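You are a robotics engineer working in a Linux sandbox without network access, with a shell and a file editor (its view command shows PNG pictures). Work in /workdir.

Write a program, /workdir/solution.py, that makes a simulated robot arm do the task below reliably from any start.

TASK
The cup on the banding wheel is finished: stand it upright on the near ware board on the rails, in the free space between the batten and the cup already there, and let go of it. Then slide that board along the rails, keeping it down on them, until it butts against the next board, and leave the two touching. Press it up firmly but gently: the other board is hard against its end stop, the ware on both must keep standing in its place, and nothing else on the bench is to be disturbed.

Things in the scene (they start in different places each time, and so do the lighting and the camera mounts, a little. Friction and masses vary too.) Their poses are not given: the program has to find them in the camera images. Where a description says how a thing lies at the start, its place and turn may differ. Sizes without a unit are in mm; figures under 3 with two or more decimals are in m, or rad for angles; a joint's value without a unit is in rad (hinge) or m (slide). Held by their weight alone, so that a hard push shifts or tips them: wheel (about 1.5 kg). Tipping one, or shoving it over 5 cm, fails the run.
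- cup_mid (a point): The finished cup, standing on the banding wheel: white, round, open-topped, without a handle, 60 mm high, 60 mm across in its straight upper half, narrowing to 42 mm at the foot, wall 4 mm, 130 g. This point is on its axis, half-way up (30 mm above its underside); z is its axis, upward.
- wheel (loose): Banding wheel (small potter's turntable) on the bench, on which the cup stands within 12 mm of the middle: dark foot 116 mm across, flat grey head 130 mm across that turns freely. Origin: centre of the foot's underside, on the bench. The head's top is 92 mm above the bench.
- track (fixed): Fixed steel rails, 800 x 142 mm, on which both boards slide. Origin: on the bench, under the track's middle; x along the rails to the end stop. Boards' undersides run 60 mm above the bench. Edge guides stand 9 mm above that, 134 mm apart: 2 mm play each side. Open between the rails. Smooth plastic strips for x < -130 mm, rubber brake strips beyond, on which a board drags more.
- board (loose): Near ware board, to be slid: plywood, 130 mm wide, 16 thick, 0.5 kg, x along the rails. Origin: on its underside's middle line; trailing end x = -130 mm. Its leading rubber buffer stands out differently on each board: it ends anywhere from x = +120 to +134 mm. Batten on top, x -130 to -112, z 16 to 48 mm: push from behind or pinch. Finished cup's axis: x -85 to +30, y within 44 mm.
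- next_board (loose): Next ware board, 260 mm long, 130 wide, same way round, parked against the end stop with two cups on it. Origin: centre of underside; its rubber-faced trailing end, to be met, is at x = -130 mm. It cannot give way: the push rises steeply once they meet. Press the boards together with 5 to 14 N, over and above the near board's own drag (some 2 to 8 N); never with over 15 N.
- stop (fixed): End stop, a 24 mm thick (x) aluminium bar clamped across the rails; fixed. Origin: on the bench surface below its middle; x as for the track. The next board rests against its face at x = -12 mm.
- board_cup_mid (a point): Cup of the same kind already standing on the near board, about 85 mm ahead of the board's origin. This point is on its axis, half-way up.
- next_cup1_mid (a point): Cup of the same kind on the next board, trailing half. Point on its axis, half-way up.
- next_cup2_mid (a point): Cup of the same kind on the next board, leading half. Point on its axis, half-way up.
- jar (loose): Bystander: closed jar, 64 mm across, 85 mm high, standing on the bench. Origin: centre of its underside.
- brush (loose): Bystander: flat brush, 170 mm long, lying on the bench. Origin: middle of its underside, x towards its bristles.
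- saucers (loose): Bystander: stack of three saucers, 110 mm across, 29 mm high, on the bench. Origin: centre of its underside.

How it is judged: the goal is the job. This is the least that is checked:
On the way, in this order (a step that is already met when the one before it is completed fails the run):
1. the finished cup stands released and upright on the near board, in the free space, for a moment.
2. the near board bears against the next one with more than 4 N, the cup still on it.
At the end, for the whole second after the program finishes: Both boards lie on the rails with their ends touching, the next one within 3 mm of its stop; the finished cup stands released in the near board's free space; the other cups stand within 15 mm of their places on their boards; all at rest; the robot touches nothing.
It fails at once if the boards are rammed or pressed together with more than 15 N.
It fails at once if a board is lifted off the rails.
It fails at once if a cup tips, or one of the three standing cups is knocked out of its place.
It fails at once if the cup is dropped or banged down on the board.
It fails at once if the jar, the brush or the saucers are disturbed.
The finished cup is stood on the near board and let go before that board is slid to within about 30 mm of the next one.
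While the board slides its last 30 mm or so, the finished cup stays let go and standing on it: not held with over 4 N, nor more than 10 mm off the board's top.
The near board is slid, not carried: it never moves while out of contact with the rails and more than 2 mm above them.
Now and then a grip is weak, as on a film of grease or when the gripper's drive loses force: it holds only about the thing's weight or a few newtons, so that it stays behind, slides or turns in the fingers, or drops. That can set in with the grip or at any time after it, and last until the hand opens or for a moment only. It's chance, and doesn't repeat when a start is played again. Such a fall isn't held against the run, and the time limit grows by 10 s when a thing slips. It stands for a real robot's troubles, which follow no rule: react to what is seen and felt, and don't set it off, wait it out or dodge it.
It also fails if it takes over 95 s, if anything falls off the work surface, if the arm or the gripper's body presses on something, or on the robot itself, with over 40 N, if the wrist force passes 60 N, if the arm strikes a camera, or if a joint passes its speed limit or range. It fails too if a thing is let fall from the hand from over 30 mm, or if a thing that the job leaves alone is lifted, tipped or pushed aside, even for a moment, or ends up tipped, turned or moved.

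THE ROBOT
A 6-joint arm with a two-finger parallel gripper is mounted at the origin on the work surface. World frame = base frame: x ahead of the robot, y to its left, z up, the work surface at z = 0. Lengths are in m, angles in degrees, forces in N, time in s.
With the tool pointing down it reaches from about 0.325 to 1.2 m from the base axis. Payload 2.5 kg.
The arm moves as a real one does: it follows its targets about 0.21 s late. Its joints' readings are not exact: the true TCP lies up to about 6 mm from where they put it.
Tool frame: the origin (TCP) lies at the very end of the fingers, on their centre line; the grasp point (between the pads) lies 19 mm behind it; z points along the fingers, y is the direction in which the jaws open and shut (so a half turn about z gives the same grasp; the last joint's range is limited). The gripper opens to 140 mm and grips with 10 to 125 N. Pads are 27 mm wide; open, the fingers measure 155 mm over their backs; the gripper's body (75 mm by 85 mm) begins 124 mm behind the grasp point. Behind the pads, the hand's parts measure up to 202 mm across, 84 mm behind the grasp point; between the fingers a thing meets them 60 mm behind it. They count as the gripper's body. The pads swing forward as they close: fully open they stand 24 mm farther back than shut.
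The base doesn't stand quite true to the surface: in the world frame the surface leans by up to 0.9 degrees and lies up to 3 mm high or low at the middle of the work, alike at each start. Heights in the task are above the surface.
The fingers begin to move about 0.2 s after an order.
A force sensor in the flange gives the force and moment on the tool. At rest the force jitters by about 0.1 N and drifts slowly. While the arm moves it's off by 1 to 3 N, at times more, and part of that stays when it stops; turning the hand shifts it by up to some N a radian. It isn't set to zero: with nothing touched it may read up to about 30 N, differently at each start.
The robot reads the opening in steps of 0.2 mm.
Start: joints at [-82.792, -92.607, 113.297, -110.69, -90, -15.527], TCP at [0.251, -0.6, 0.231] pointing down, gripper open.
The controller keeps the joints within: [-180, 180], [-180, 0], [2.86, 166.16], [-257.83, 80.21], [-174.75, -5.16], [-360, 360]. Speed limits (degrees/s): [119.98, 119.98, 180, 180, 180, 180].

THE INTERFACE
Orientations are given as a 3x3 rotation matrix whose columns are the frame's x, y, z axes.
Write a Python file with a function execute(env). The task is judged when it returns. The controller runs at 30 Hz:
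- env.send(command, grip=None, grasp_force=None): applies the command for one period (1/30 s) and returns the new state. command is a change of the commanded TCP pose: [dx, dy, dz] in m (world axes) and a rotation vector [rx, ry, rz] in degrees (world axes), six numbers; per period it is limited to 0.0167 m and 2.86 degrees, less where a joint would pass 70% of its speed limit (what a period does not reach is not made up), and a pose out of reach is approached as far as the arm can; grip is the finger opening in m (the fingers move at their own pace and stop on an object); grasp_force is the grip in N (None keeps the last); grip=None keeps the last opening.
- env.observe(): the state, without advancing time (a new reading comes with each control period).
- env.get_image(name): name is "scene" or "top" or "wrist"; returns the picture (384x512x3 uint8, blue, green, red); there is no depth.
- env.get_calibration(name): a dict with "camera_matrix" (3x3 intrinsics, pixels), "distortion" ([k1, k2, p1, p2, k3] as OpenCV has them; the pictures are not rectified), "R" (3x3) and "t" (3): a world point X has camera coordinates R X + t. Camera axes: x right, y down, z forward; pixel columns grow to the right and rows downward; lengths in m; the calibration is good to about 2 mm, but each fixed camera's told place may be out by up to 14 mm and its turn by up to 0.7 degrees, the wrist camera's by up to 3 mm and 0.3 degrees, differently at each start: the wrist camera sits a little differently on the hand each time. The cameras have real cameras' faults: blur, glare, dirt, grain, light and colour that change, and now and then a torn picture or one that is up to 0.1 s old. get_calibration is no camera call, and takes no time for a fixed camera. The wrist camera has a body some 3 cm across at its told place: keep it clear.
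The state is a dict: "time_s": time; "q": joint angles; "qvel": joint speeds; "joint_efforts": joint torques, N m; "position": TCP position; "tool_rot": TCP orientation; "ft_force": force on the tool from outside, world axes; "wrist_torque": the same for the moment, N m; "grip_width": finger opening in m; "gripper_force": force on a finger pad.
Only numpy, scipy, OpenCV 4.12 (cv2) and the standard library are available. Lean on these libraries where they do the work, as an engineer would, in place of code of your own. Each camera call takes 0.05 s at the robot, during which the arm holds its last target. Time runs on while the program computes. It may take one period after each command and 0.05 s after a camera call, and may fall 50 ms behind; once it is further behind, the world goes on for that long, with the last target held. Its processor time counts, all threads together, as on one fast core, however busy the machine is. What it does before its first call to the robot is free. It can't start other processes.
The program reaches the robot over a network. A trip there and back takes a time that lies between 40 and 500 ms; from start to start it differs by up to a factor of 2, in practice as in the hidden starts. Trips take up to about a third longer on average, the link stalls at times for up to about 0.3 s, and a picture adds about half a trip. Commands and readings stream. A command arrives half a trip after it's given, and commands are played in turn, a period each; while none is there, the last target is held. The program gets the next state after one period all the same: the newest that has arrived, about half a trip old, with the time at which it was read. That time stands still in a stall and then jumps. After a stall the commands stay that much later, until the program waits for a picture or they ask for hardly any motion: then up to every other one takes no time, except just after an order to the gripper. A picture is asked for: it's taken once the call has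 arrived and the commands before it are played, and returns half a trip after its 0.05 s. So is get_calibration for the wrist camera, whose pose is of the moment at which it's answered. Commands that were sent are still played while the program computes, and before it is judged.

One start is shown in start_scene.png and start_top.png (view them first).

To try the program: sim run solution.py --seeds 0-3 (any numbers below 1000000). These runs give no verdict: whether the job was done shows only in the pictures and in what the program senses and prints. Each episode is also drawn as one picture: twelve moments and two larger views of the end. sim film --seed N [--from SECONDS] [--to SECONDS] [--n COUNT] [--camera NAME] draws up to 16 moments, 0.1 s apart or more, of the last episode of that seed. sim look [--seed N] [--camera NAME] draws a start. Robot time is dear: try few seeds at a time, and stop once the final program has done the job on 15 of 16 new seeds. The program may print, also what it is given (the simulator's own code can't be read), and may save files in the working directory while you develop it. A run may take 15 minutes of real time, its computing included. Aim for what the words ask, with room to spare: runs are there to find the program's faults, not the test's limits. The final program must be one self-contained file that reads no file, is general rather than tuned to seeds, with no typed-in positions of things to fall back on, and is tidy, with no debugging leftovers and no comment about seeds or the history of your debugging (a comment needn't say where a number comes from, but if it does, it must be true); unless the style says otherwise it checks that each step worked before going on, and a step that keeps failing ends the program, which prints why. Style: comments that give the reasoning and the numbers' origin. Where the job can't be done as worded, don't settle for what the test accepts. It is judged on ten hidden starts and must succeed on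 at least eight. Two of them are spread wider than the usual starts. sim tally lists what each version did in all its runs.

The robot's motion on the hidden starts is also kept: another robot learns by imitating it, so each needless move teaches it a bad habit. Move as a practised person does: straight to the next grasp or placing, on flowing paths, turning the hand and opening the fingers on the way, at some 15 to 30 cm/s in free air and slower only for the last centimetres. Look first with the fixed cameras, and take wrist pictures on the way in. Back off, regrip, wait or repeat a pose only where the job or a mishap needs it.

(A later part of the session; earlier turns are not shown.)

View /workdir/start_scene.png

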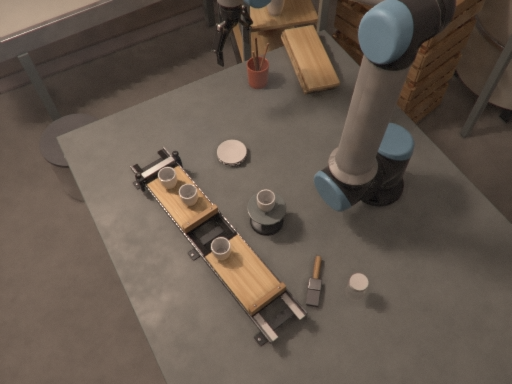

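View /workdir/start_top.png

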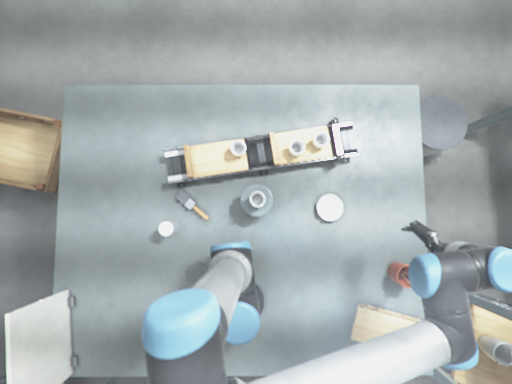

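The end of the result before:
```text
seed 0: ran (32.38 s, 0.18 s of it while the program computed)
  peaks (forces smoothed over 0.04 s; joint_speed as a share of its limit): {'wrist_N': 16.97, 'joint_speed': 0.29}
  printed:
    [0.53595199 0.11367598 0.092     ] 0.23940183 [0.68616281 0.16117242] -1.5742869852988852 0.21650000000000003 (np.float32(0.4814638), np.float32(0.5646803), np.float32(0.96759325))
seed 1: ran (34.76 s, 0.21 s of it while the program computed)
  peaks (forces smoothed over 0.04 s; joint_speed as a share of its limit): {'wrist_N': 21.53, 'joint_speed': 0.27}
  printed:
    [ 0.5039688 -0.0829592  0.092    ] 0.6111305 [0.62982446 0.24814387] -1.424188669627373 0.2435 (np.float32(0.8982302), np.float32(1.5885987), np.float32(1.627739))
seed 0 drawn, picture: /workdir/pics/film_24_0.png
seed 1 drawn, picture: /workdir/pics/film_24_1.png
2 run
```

```bash
cd /workdir; cat > plot.py <<'E'
import sys,pickle,cv2,numpy as np
def panel(x,ys,title,marks=(),W=900,H=260):
    im=np.full((H,W,3),255,'u1'); lo=min(y.min() for y in ys);hi=max(y.max() for y in ys)+1e-9
    X=lambda v:50+(v-x.min())/(x.max()-x.min())*(W-60);Y=lambda v:H-20-(v-lo)/(hi-lo)*(H-35)
    def ticks(a,b):
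        s=10**np.floor(np.log10((b-a)/3)); s*= 1 if (b-a)/s<9 else 2 if (b-a)/s<18 else 5
        return np.arange(np.ceil(a/s),b/s)*s
    for v in ticks(lo,hi): cv2.line(im,(50,int(Y(v))),(W,int(Y(v))),(225,)*3);cv2.putText(im,'%g'%round(v,4),(2,int(Y(v))),0,.4,0)
    for v in ticks(x.min(),x.max()): cv2.line(im,(int(X(v)),0),(int(X(v)),H-20),(225,)*3);cv2.putText(im,'%g'%round(v,4),(int(X(v)),H-5),0,.4,0)
    for y,c in zip(ys,[(0,0,220),(0,160,0),(220,0,0),(0,0,0),(200,0,200)]): cv2.polylines(im,[np.c_[X(x),Y(y)].astype('i4')],0,c,1,cv2.LINE_AA)
    for j,(k,v) in enumerate(marks): cv2.putText(im,'|'+k,(int(X(v)),28+12*(j%3)),0,.4,0)
    cv2.putText(im,title,(55,12),0,.45,0);return im
def load(s):
    d=pickle.load(open(f'd/r{s}.pk','rb'));L=d['log']
    d['c']=np.array([l[0] for l in L])
    for k,n in dict(t='time_s',p='position',f='ft_force',w='grip_width',g='gripper_force',m='wrist_torque').items(): d[k]=np.array([l[2][n] for l in L])
    d['N']={k:(i,v) for k,i,v in d['notes']}
    return d
E
cat > t2.py <<'E'
from plot import *
cols=[];ims=[]
for s in sys.argv[1:]:
    d=load(s);N=d['N'];t=d['t'];yaw=N['board'][1][1];A=np.array([[np.cos(yaw),np.sin(yaw),0],[-np.sin(yaw),np.cos(yaw),0],[0,0,1]])
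    F=(d['f']-d['f'][N['push'][0]-5:N['push'][0]].mean(0))@A.T;mk=[(k,t[min(i,len(t)-1)]) for k,(i,v) in N.items()]
    o=np.r_[N['board'][1][0],0];P=(d['p']-o)@A.T*1e3;C=(d['c']-o)@A.T*1e3
    a,b=N['place'][0],N['open'][0];a2,b2=N['push'][0],N['back'][0]+45;a3=N['back'][0]-110
    cols.append(np.vstack([panel(t,[*F.T],'F',mk),panel(t,[d['w']*1e3,d['g']],'grip',mk),panel(P[a:b,2],[F[a:b,2]],'place Fz vs z'),panel(P[a2:b2,0],[*F[a2:b2].T],'push, next_x=%.1f'%(N['board'][1][2]*1e3)),
     panel(P[a3:b2,0],[F[a3:b2,0]],'end vs meas'),panel(t[a3:b2],[-F[a3:b2,0],(C-P)[a3:b2,0]*10],'end F, lead*10')]))
    ims+= [d['views'][-2][0],d['views'][-1][0]]
cv2.imwrite('a.png',np.hstack(cols));cv2.imwrite('b.png',np.hstack(ims))
E
python3 t2.py 0 1
```

View /workdir/a.png

View /workdir/b.png

View /workdir/pics/film_24_1.png

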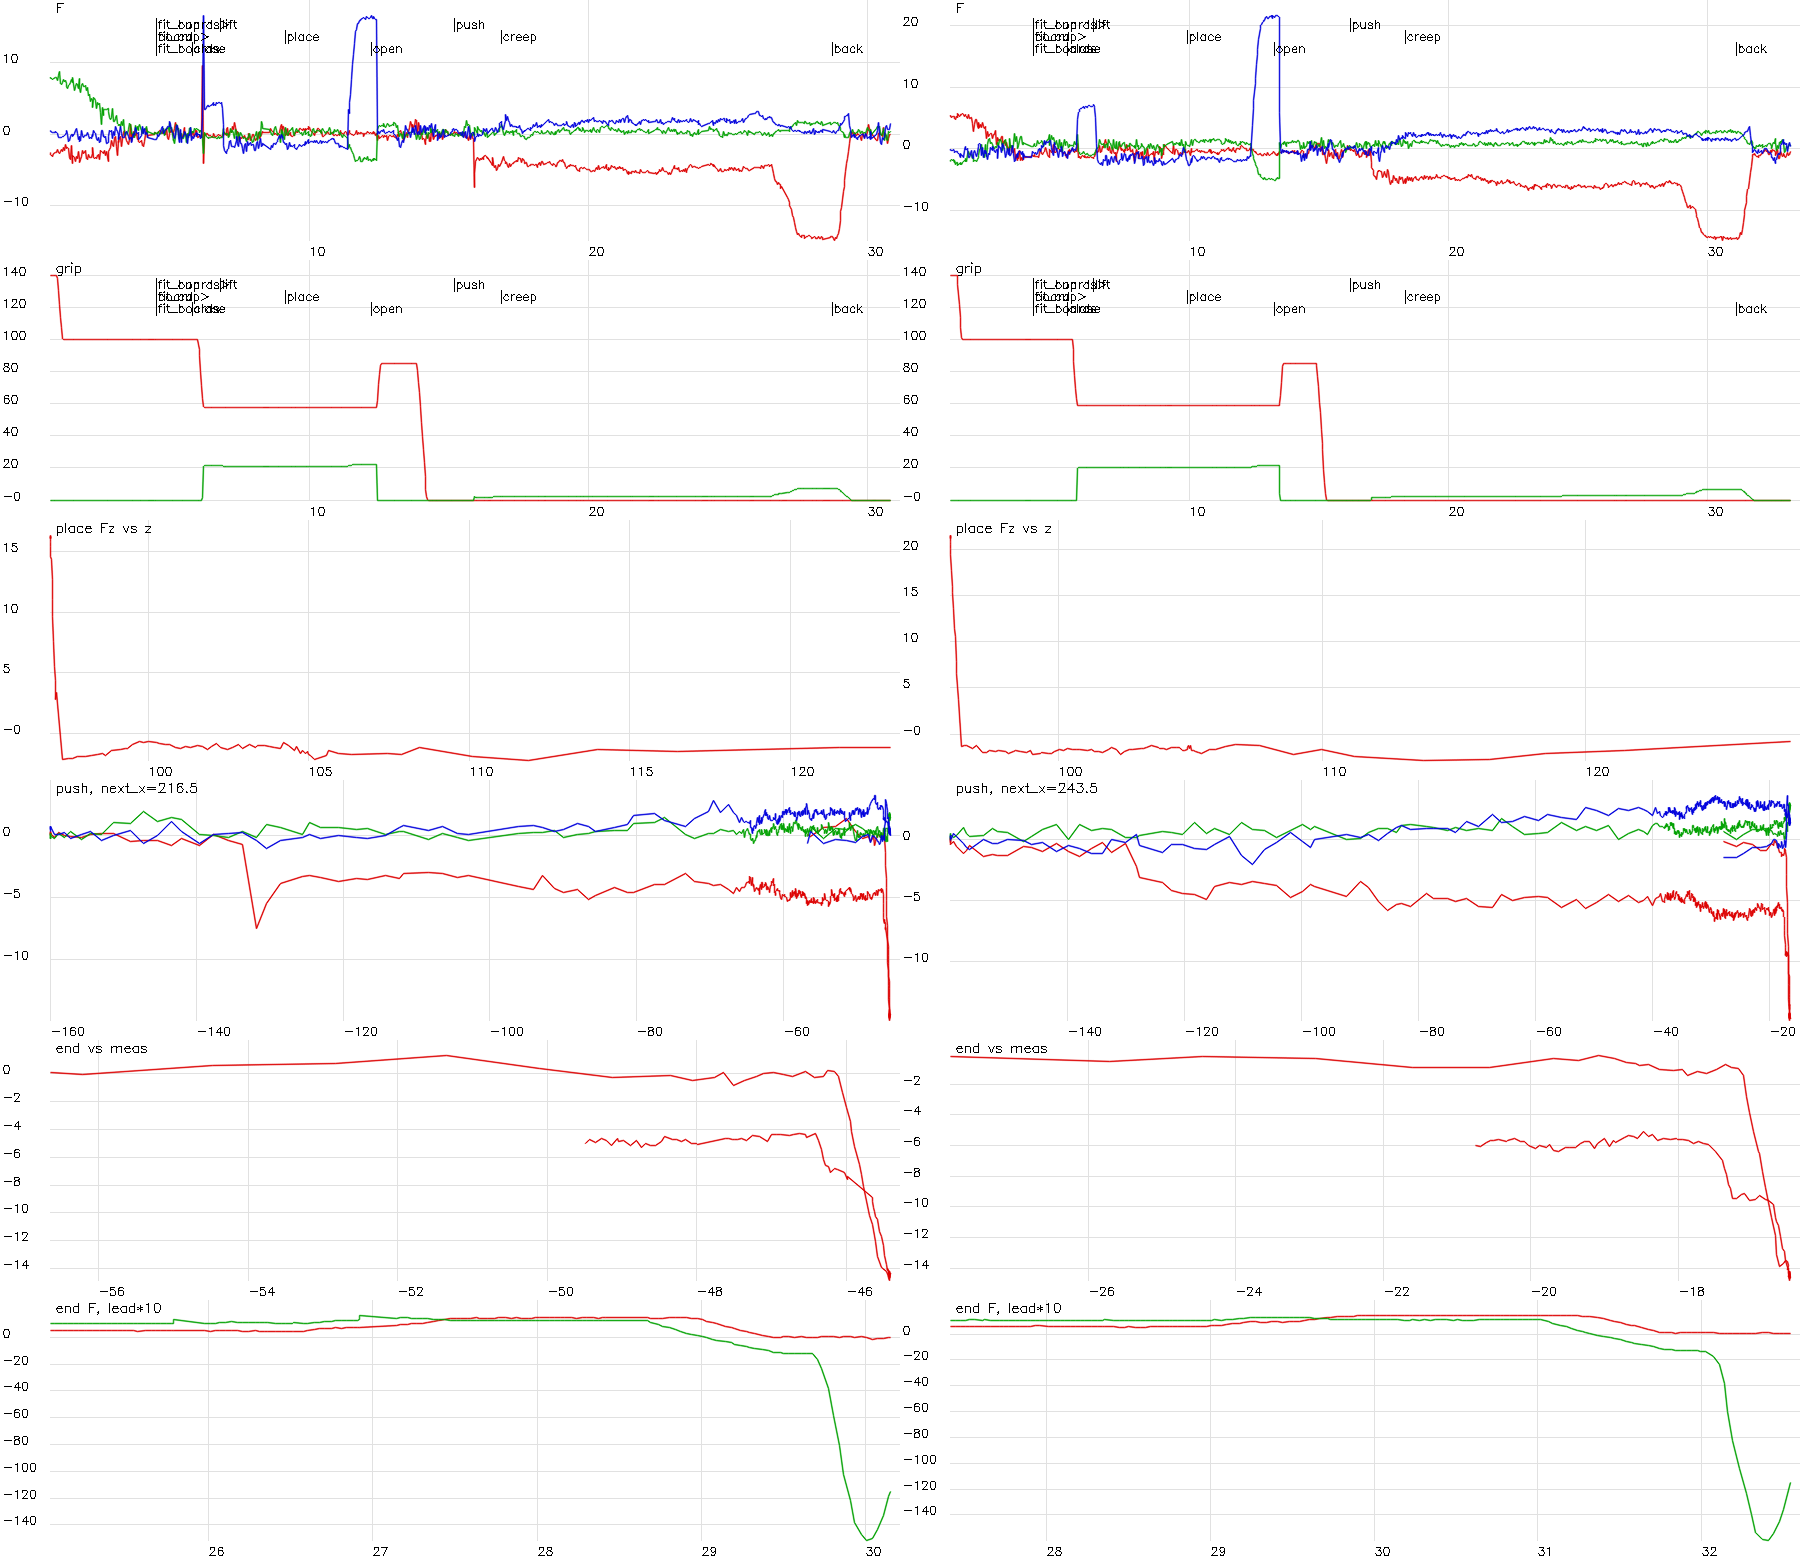

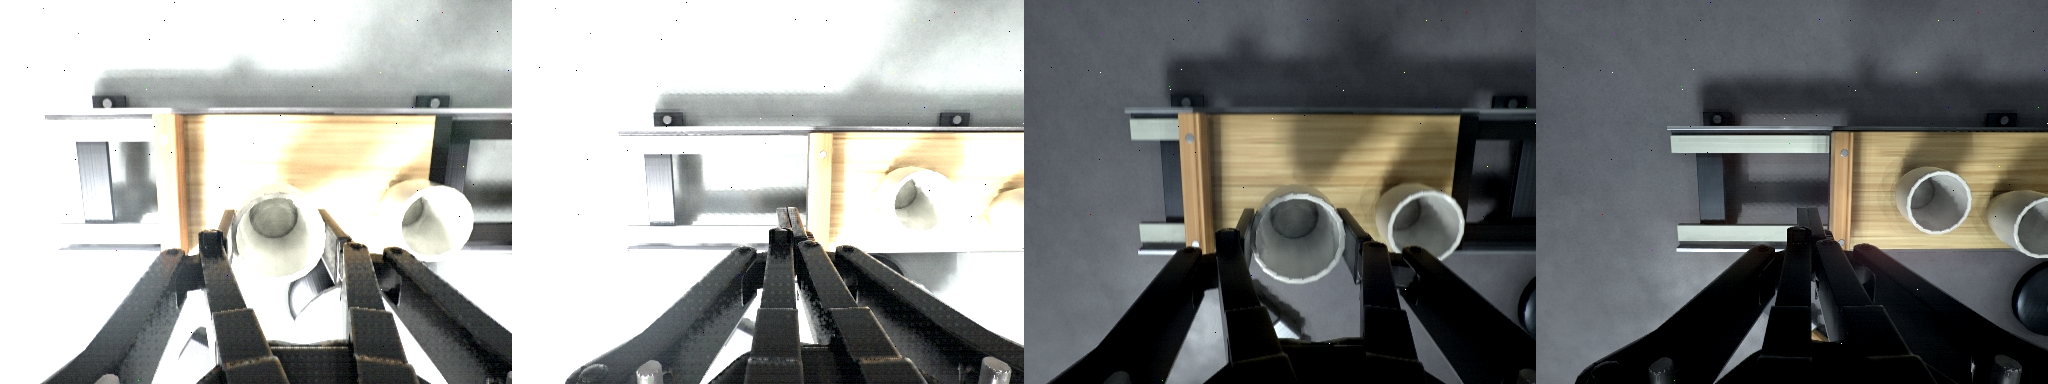

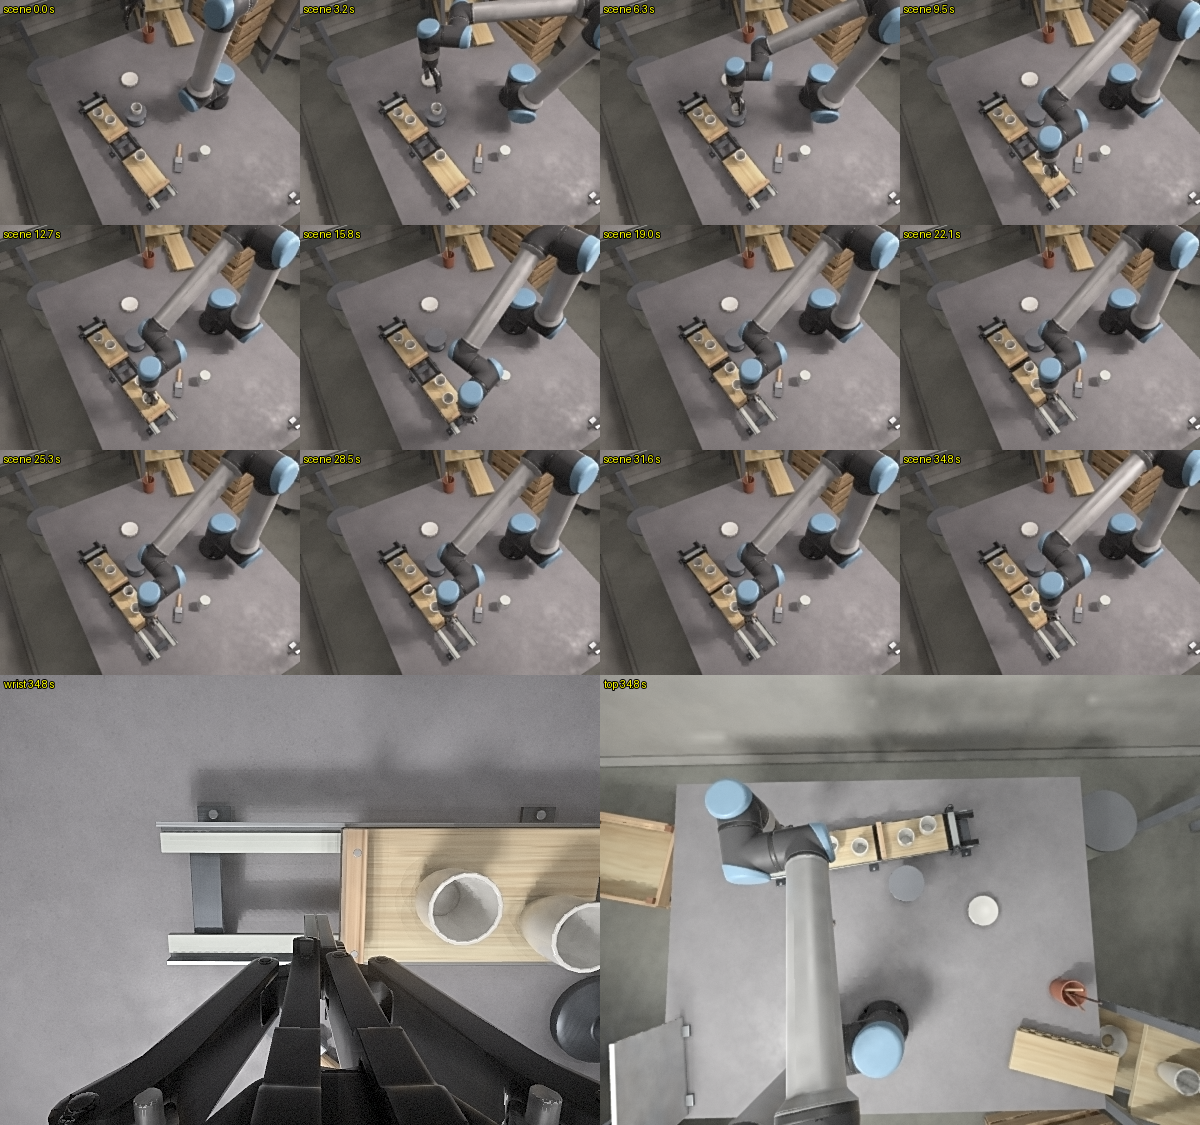

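```bash
cd /workdir; cat > t3.py <<'E'
from plot import *
np.set_printoptions(suppress=True,linewidth=150)
for s in sys.argv[1:]:
    d=load(s);N=d['N'];t=d['t'];yaw=N['board'][1][1];A=np.array([[np.cos(yaw),np.sin(yaw),0],[-np.sin(yaw),np.cos(yaw),0],[0,0,1]])
    F=(d['f']-d['f'][N['push'][0]-5:N['push'][0]].mean(0))@A.T
    o=np.r_[N['board'][1][0],0];P=(d['p']-o)@A.T*1e3;C=(d['c']-o)@A.T*1e3
    b=N['back'][0]
    print(np.c_[t,C[:,0],P[:,0],(C-P)[:,0],F,d['g']*2,d['w']*1e3][b-90:b+30:4].round(2))
    b=N['open'][0]
    print(np.c_[t,C[:,2],P[:,2],(C-P)[:,2],F[:,2],d['g'],d['w']*1e3][b-36:b+16:3].round(2))
    b=N['close'][0]
    print(np.c_[t,F,d['g'],d['w']*1e3][b:b+18].round(2))
E
python3 t3.py 0 1
```

```text
[[ 25.71 -47.13 -48.15   1.02  -4.76  -0.13   2.27   4.57  -0.  ]
 [ 25.78 -46.87 -47.99   1.12  -5.12   0.37   2.72   4.57  -0.  ]
 [ 25.98 -46.6  -47.62   1.02  -4.68  -0.12   2.93   4.57  -0.  ]
 [ 26.1  -46.33 -47.46   1.12  -4.73   0.23   3.22   4.59  -0.  ]
 [ 26.24 -46.07 -47.16   1.09  -4.54  -0.15   2.64   4.59  -0.  ]
 [ 26.36 -45.8  -46.88   1.08  -4.4    0.08   2.19   4.59  -0.  ]
 [ 26.51 -45.53 -46.55   1.02  -4.36  -0.15   2.4    4.6   -0.  ]
 [ 26.64 -45.27 -46.33   1.07  -5.46   0.1    1.63   5.91  -0.  ]
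 [ 26.78 -45.   -46.21   1.21  -7.09   0.44   1.18   7.37  -0.  ]
 [ 26.91 -44.73 -45.98   1.25  -7.57   0.53   1.02   7.91  -0.  ]
 [ 26.92 -44.47 -45.99   1.52  -7.4    0.5    1.15   7.95  -0.  ]
 [ 27.17 -44.2  -45.65   1.45  -9.15   0.55   1.05   9.42  -0.  ]
 [ 27.3  -44.2  -45.58   1.38 -10.48   1.12   0.63  10.68  -0.  ]
 [ 27.43 -44.2  -45.49   1.29 -13.05   1.62   0.55  13.09  -0.  ]
 [ 27.58 -44.2  -45.44   1.24 -14.16   1.55   0.38  14.07  -0.  ]
 [ 27.7  -44.2  -45.43   1.23 -14.12   1.64   0.23  14.32  -0.  ]
 [ 27.84 -44.2  -45.44   1.24 -14.29   1.49   0.14  14.4   -0.  ]
 [ 27.97 -44.2  -45.42   1.22 -14.26   1.26   0.04  14.41  -0.  ]
 [ 28.11 -44.2  -45.42   1.22 -14.37   1.44   0.    14.42  -0.  ]
 [ 28.24 -44.2  -45.42   1.22 -14.33   1.46   0.36  14.42  -0.  ]
 [ 28.38 -44.2  -45.42   1.22 -14.26   1.7    0.46  14.42  -0.  ]
 [ 28.42 -44.2  -45.43   1.23 -14.69   1.19   0.57  14.42  -0.  ]
 [ 28.42 -44.2  -45.43   1.23 -14.69   1.19   0.57  14.42  -0.  ]
 [ 28.77 -44.6  -45.42   0.82 -14.28   1.46   0.23  14.42  -0.  ]
 [ 28.91 -45.13 -45.43   0.3  -14.56   1.43   0.33  14.4   -0.  ]
 [ 29.03 -45.67 -45.61  -0.05 -12.02   0.73   1.18  12.15  -0.  ]
 [ 29.18 -46.2  -45.8   -0.4   -7.28  -0.49   1.99   7.42  -0.  ]
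 [ 29.29 -46.73 -45.95  -0.79  -3.44  -0.53   2.57   3.91  -0.  ]
 [ 29.44 -47.27 -46.16  -1.11   0.15   0.19  -0.43   0.    -0.  ]
 [ 29.57 -47.8  -46.55  -1.25   0.17  -0.12  -0.06   0.    -0.  ]]
[[10.94 98.   99.34 -1.34 -1.26 20.86 57.78]
 [11.04 97.5  98.84 -1.34 -1.37 20.86 57.78]
 [11.12 97.   98.42 -1.42 -1.72 20.86 57.78]
 [11.25 96.5  97.79 -1.29 -1.89 20.86 57.78]
 [11.34 96.   97.33 -1.33 -2.14 20.86 57.78]
 [11.44 95.67 97.1  -1.43  4.39 21.39 57.78]
 [11.54 95.67 97.02 -1.35  9.67 21.82 57.78]
 [11.64 95.67 96.98 -1.31 14.36 22.14 57.78]
 [11.74 95.67 96.95 -1.28 15.48 22.26 57.78]
 [11.84 95.67 96.95 -1.28 16.06 22.31 57.78]
 [11.94 95.67 96.94 -1.27 16.25 22.33 57.78]
 [12.04 95.67 96.94 -1.28 16.4  22.34 57.78]
 [12.14 95.67 96.93 -1.26 16.19 22.34 57.78]
 [12.24 95.67 96.94 -1.27 16.15 22.34 57.78]
 [12.34 95.67 96.94 -1.27 16.19 22.35 57.78]
 [12.44 95.67 96.74 -1.07 -0.02  0.   62.  ]
 [12.53 95.67 95.8  -0.13  0.31  0.   83.58]
 [12.63 95.67 95.69 -0.02  0.61  0.   85.06]]
[[ 5.73  0.42  0.89  0.95  0.   99.94]
 [ 5.76 -0.31  0.06 -0.87  0.   99.94]
 [ 5.78  0.36  0.32 -0.32  0.   99.94]
 [ 5.82  0.    0.19 -0.64  0.   99.94]
 [ 5.86 -0.29  0.81 -0.2   0.   99.94]
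 [ 5.89  0.48  0.58 -0.05  0.   99.94]
 [ 5.92  0.38  0.78  0.16  0.   99.94]
 [ 5.94  0.49  0.76 -0.39  0.   99.94]
 [ 5.99 -0.44  0.61  0.03  0.   99.94]
 [ 6.03 -0.29  0.52 -0.24  0.   93.99]
 [ 6.05 -0.08  0.16 -0.1   0.   90.02]
 [ 6.09 -0.34  0.55 -0.61  0.   79.86]
 [ 6.12 -0.44  0.33 -0.48  0.   71.42]
 [ 6.16  9.63 -0.56  2.38  1.78 63.24]
 [ 6.18 -4.13 -2.68 16.65 20.56 58.03]
 [ 6.23  0.01  0.22  3.45 21.25 57.78]
 [ 6.26 -0.2  -0.12  3.44 21.25 57.78]
 [ 6.29  0.08 -0.39  3.66 21.27 57.78]]
[[ 28.08 -18.33 -19.39   1.05  -6.14   1.23   3.1    5.17  -0.  ]
 [ 28.21 -18.07 -19.13   1.06  -6.18   1.56   2.92   5.17  -0.  ]
 [ 28.34 -17.8  -18.87   1.07  -5.71   1.61   2.86   5.18  -0.  ]
 [ 28.48 -17.53 -18.61   1.07  -5.41   1.5    3.16   5.18  -0.  ]
 [ 28.6  -17.27 -18.34   1.08  -5.31   1.38   3.09   5.19  -0.  ]
 [ 28.75 -17.   -18.03   1.03  -5.54   1.28   2.71   5.2   -0.  ]
 [ 28.88 -16.73 -17.79   1.06  -5.89   1.03   2.54   5.21  -0.  ]
 [ 29.01 -16.47 -17.52   1.05  -6.29   1.48   2.9    5.21  -0.  ]
 [ 29.13 -16.2  -17.34   1.14  -7.88   1.78   2.44   6.79  -0.  ]
 [ 29.28 -15.93 -17.21   1.27  -9.45   2.07   2.19   8.15  -0.  ]
 [ 29.41 -15.67 -16.95   1.29  -9.51   1.93   1.91   8.24  -0.  ]
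 [ 29.54 -15.4  -16.7    1.3   -9.88   2.42   2.28   9.    -0.  ]
 [ 29.67 -15.4  -16.61   1.21 -11.96   2.76   2.04  10.82  -0.  ]
 [ 29.82 -15.4  -16.52   1.12 -13.59   2.49   1.41  12.67  -0.  ]
 [ 29.92 -15.4  -16.5    1.1  -14.05   2.49   1.65  13.23  -0.  ]
 [ 30.08 -15.4  -16.49   1.09 -14.25   2.88   1.78  13.42  -0.  ]
 [ 30.22 -15.4  -16.49   1.09 -14.4    2.61   1.62  13.47  -0.  ]
 [ 30.34 -15.4  -16.49   1.09 -14.7    2.62   1.42  13.47  -0.  ]
 [ 30.48 -15.4  -16.49   1.09 -14.42   2.74   1.34  13.48  -0.  ]
 [ 30.61 -15.4  -16.49   1.09 -14.78   2.65   1.73  13.48  -0.  ]
 [ 30.73 -15.4  -16.49   1.09 -14.48   2.71   1.49  13.48  -0.  ]
 [ 30.88 -15.4  -16.49   1.09 -14.54   2.83   1.51  13.48  -0.  ]
 [ 31.   -15.4  -16.49   1.09 -14.49   2.97   1.48  13.48  -0.  ]
 [ 31.14 -15.8  -16.49   0.69 -14.43   2.54   1.28  13.48  -0.  ]
 [ 31.28 -16.33 -16.55   0.21 -13.51   2.55   1.75  13.13  -0.  ]
 [ 31.4  -16.87 -16.68  -0.19 -11.89   1.94   2.15  11.15  -0.  ]
 [ 31.54 -17.4  -16.85  -0.55  -7.69   1.41   2.87   7.06  -0.  ]
 [ 31.68 -17.93 -17.03  -0.91  -3.86   0.94   2.19   2.89  -0.  ]
 [ 31.82 -18.47 -17.28  -1.19  -0.92   0.07  -0.18   0.    -0.  ]
 [ 31.94 -19.   -17.73  -1.27  -1.19   0.44  -0.76   0.    -0.  ]]
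[[11.97 96.67 98.27 -1.61 -1.82 20.27 59.02]
 [12.08 96.17 97.72 -1.55 -1.77 20.27 59.02]
 [12.17 95.67 97.26 -1.59 -1.93 20.27 59.02]
 [12.28 95.17 96.72 -1.55 -1.55 20.27 59.02]
 [12.36 94.67 96.29 -1.63 -1.28 20.27 59.02]
 [12.48 94.33 96.11 -1.77  7.88 20.79 59.02]
 [12.58 94.33 96.   -1.67 13.59 21.14 59.02]
 [12.66 94.33 95.94 -1.61 17.68 21.4  59.02]
 [12.78 94.33 95.9  -1.57 20.08 21.57 59.02]
 [12.86 94.33 95.89 -1.56 20.85 21.61 59.02]
 [12.95 94.33 95.87 -1.54 21.46 21.63 59.02]
 [13.08 94.33 95.87 -1.54 21.36 21.64 59.02]
 [13.18 94.33 95.87 -1.54 21.14 21.66 59.02]
 [13.28 94.33 95.88 -1.55 21.23 21.66 59.02]
 [13.37 94.33 95.87 -1.54 21.6  21.66 59.02]
 [13.47 94.33 95.88 -1.54  5.92  4.35 60.02]
 [13.57 94.33 94.56 -0.23 -0.19  0.   83.08]
 [13.67 94.33 94.39 -0.05 -0.3   0.   85.06]]
[[ 5.17 -0.86  0.56 -0.83  0.   99.94]
 [ 5.2  -1.    1.   -1.1   0.   99.94]
 [ 5.22 -1.34  1.22 -0.99  0.   99.94]
 [ 5.27 -1.16  0.78 -1.58  0.   99.94]
 [ 5.3  -0.34  0.26 -0.52  0.   99.94]
 [ 5.33 -1.    0.32 -0.81  0.   99.94]
 [ 5.36 -0.16  0.65 -0.57  0.   99.94]
 [ 5.39 -0.46  0.58 -0.56  0.   99.94]
 [ 5.44 -0.04  0.61  0.23  0.   99.94]
 [ 5.48 -0.29  0.35 -0.5   0.   93.99]
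 [ 5.51 -0.28  0.61 -0.33  0.   86.06]
 [ 5.54 -0.56  1.21 -0.07  0.   77.62]
 [ 5.58 -0.28  0.64 -0.21  0.   69.44]
 [ 5.6  -0.42  0.86  0.3   0.   62.99]
 [ 5.63  0.89  2.33  4.68 19.91 59.02]
 [ 5.68 -1.49 -0.46  5.9  20.21 59.02]
 [ 5.71 -1.29 -0.68  6.06 20.23 59.02]
 [ 5.74 -1.42 -0.81  6.32 20.23 59.02]]
```

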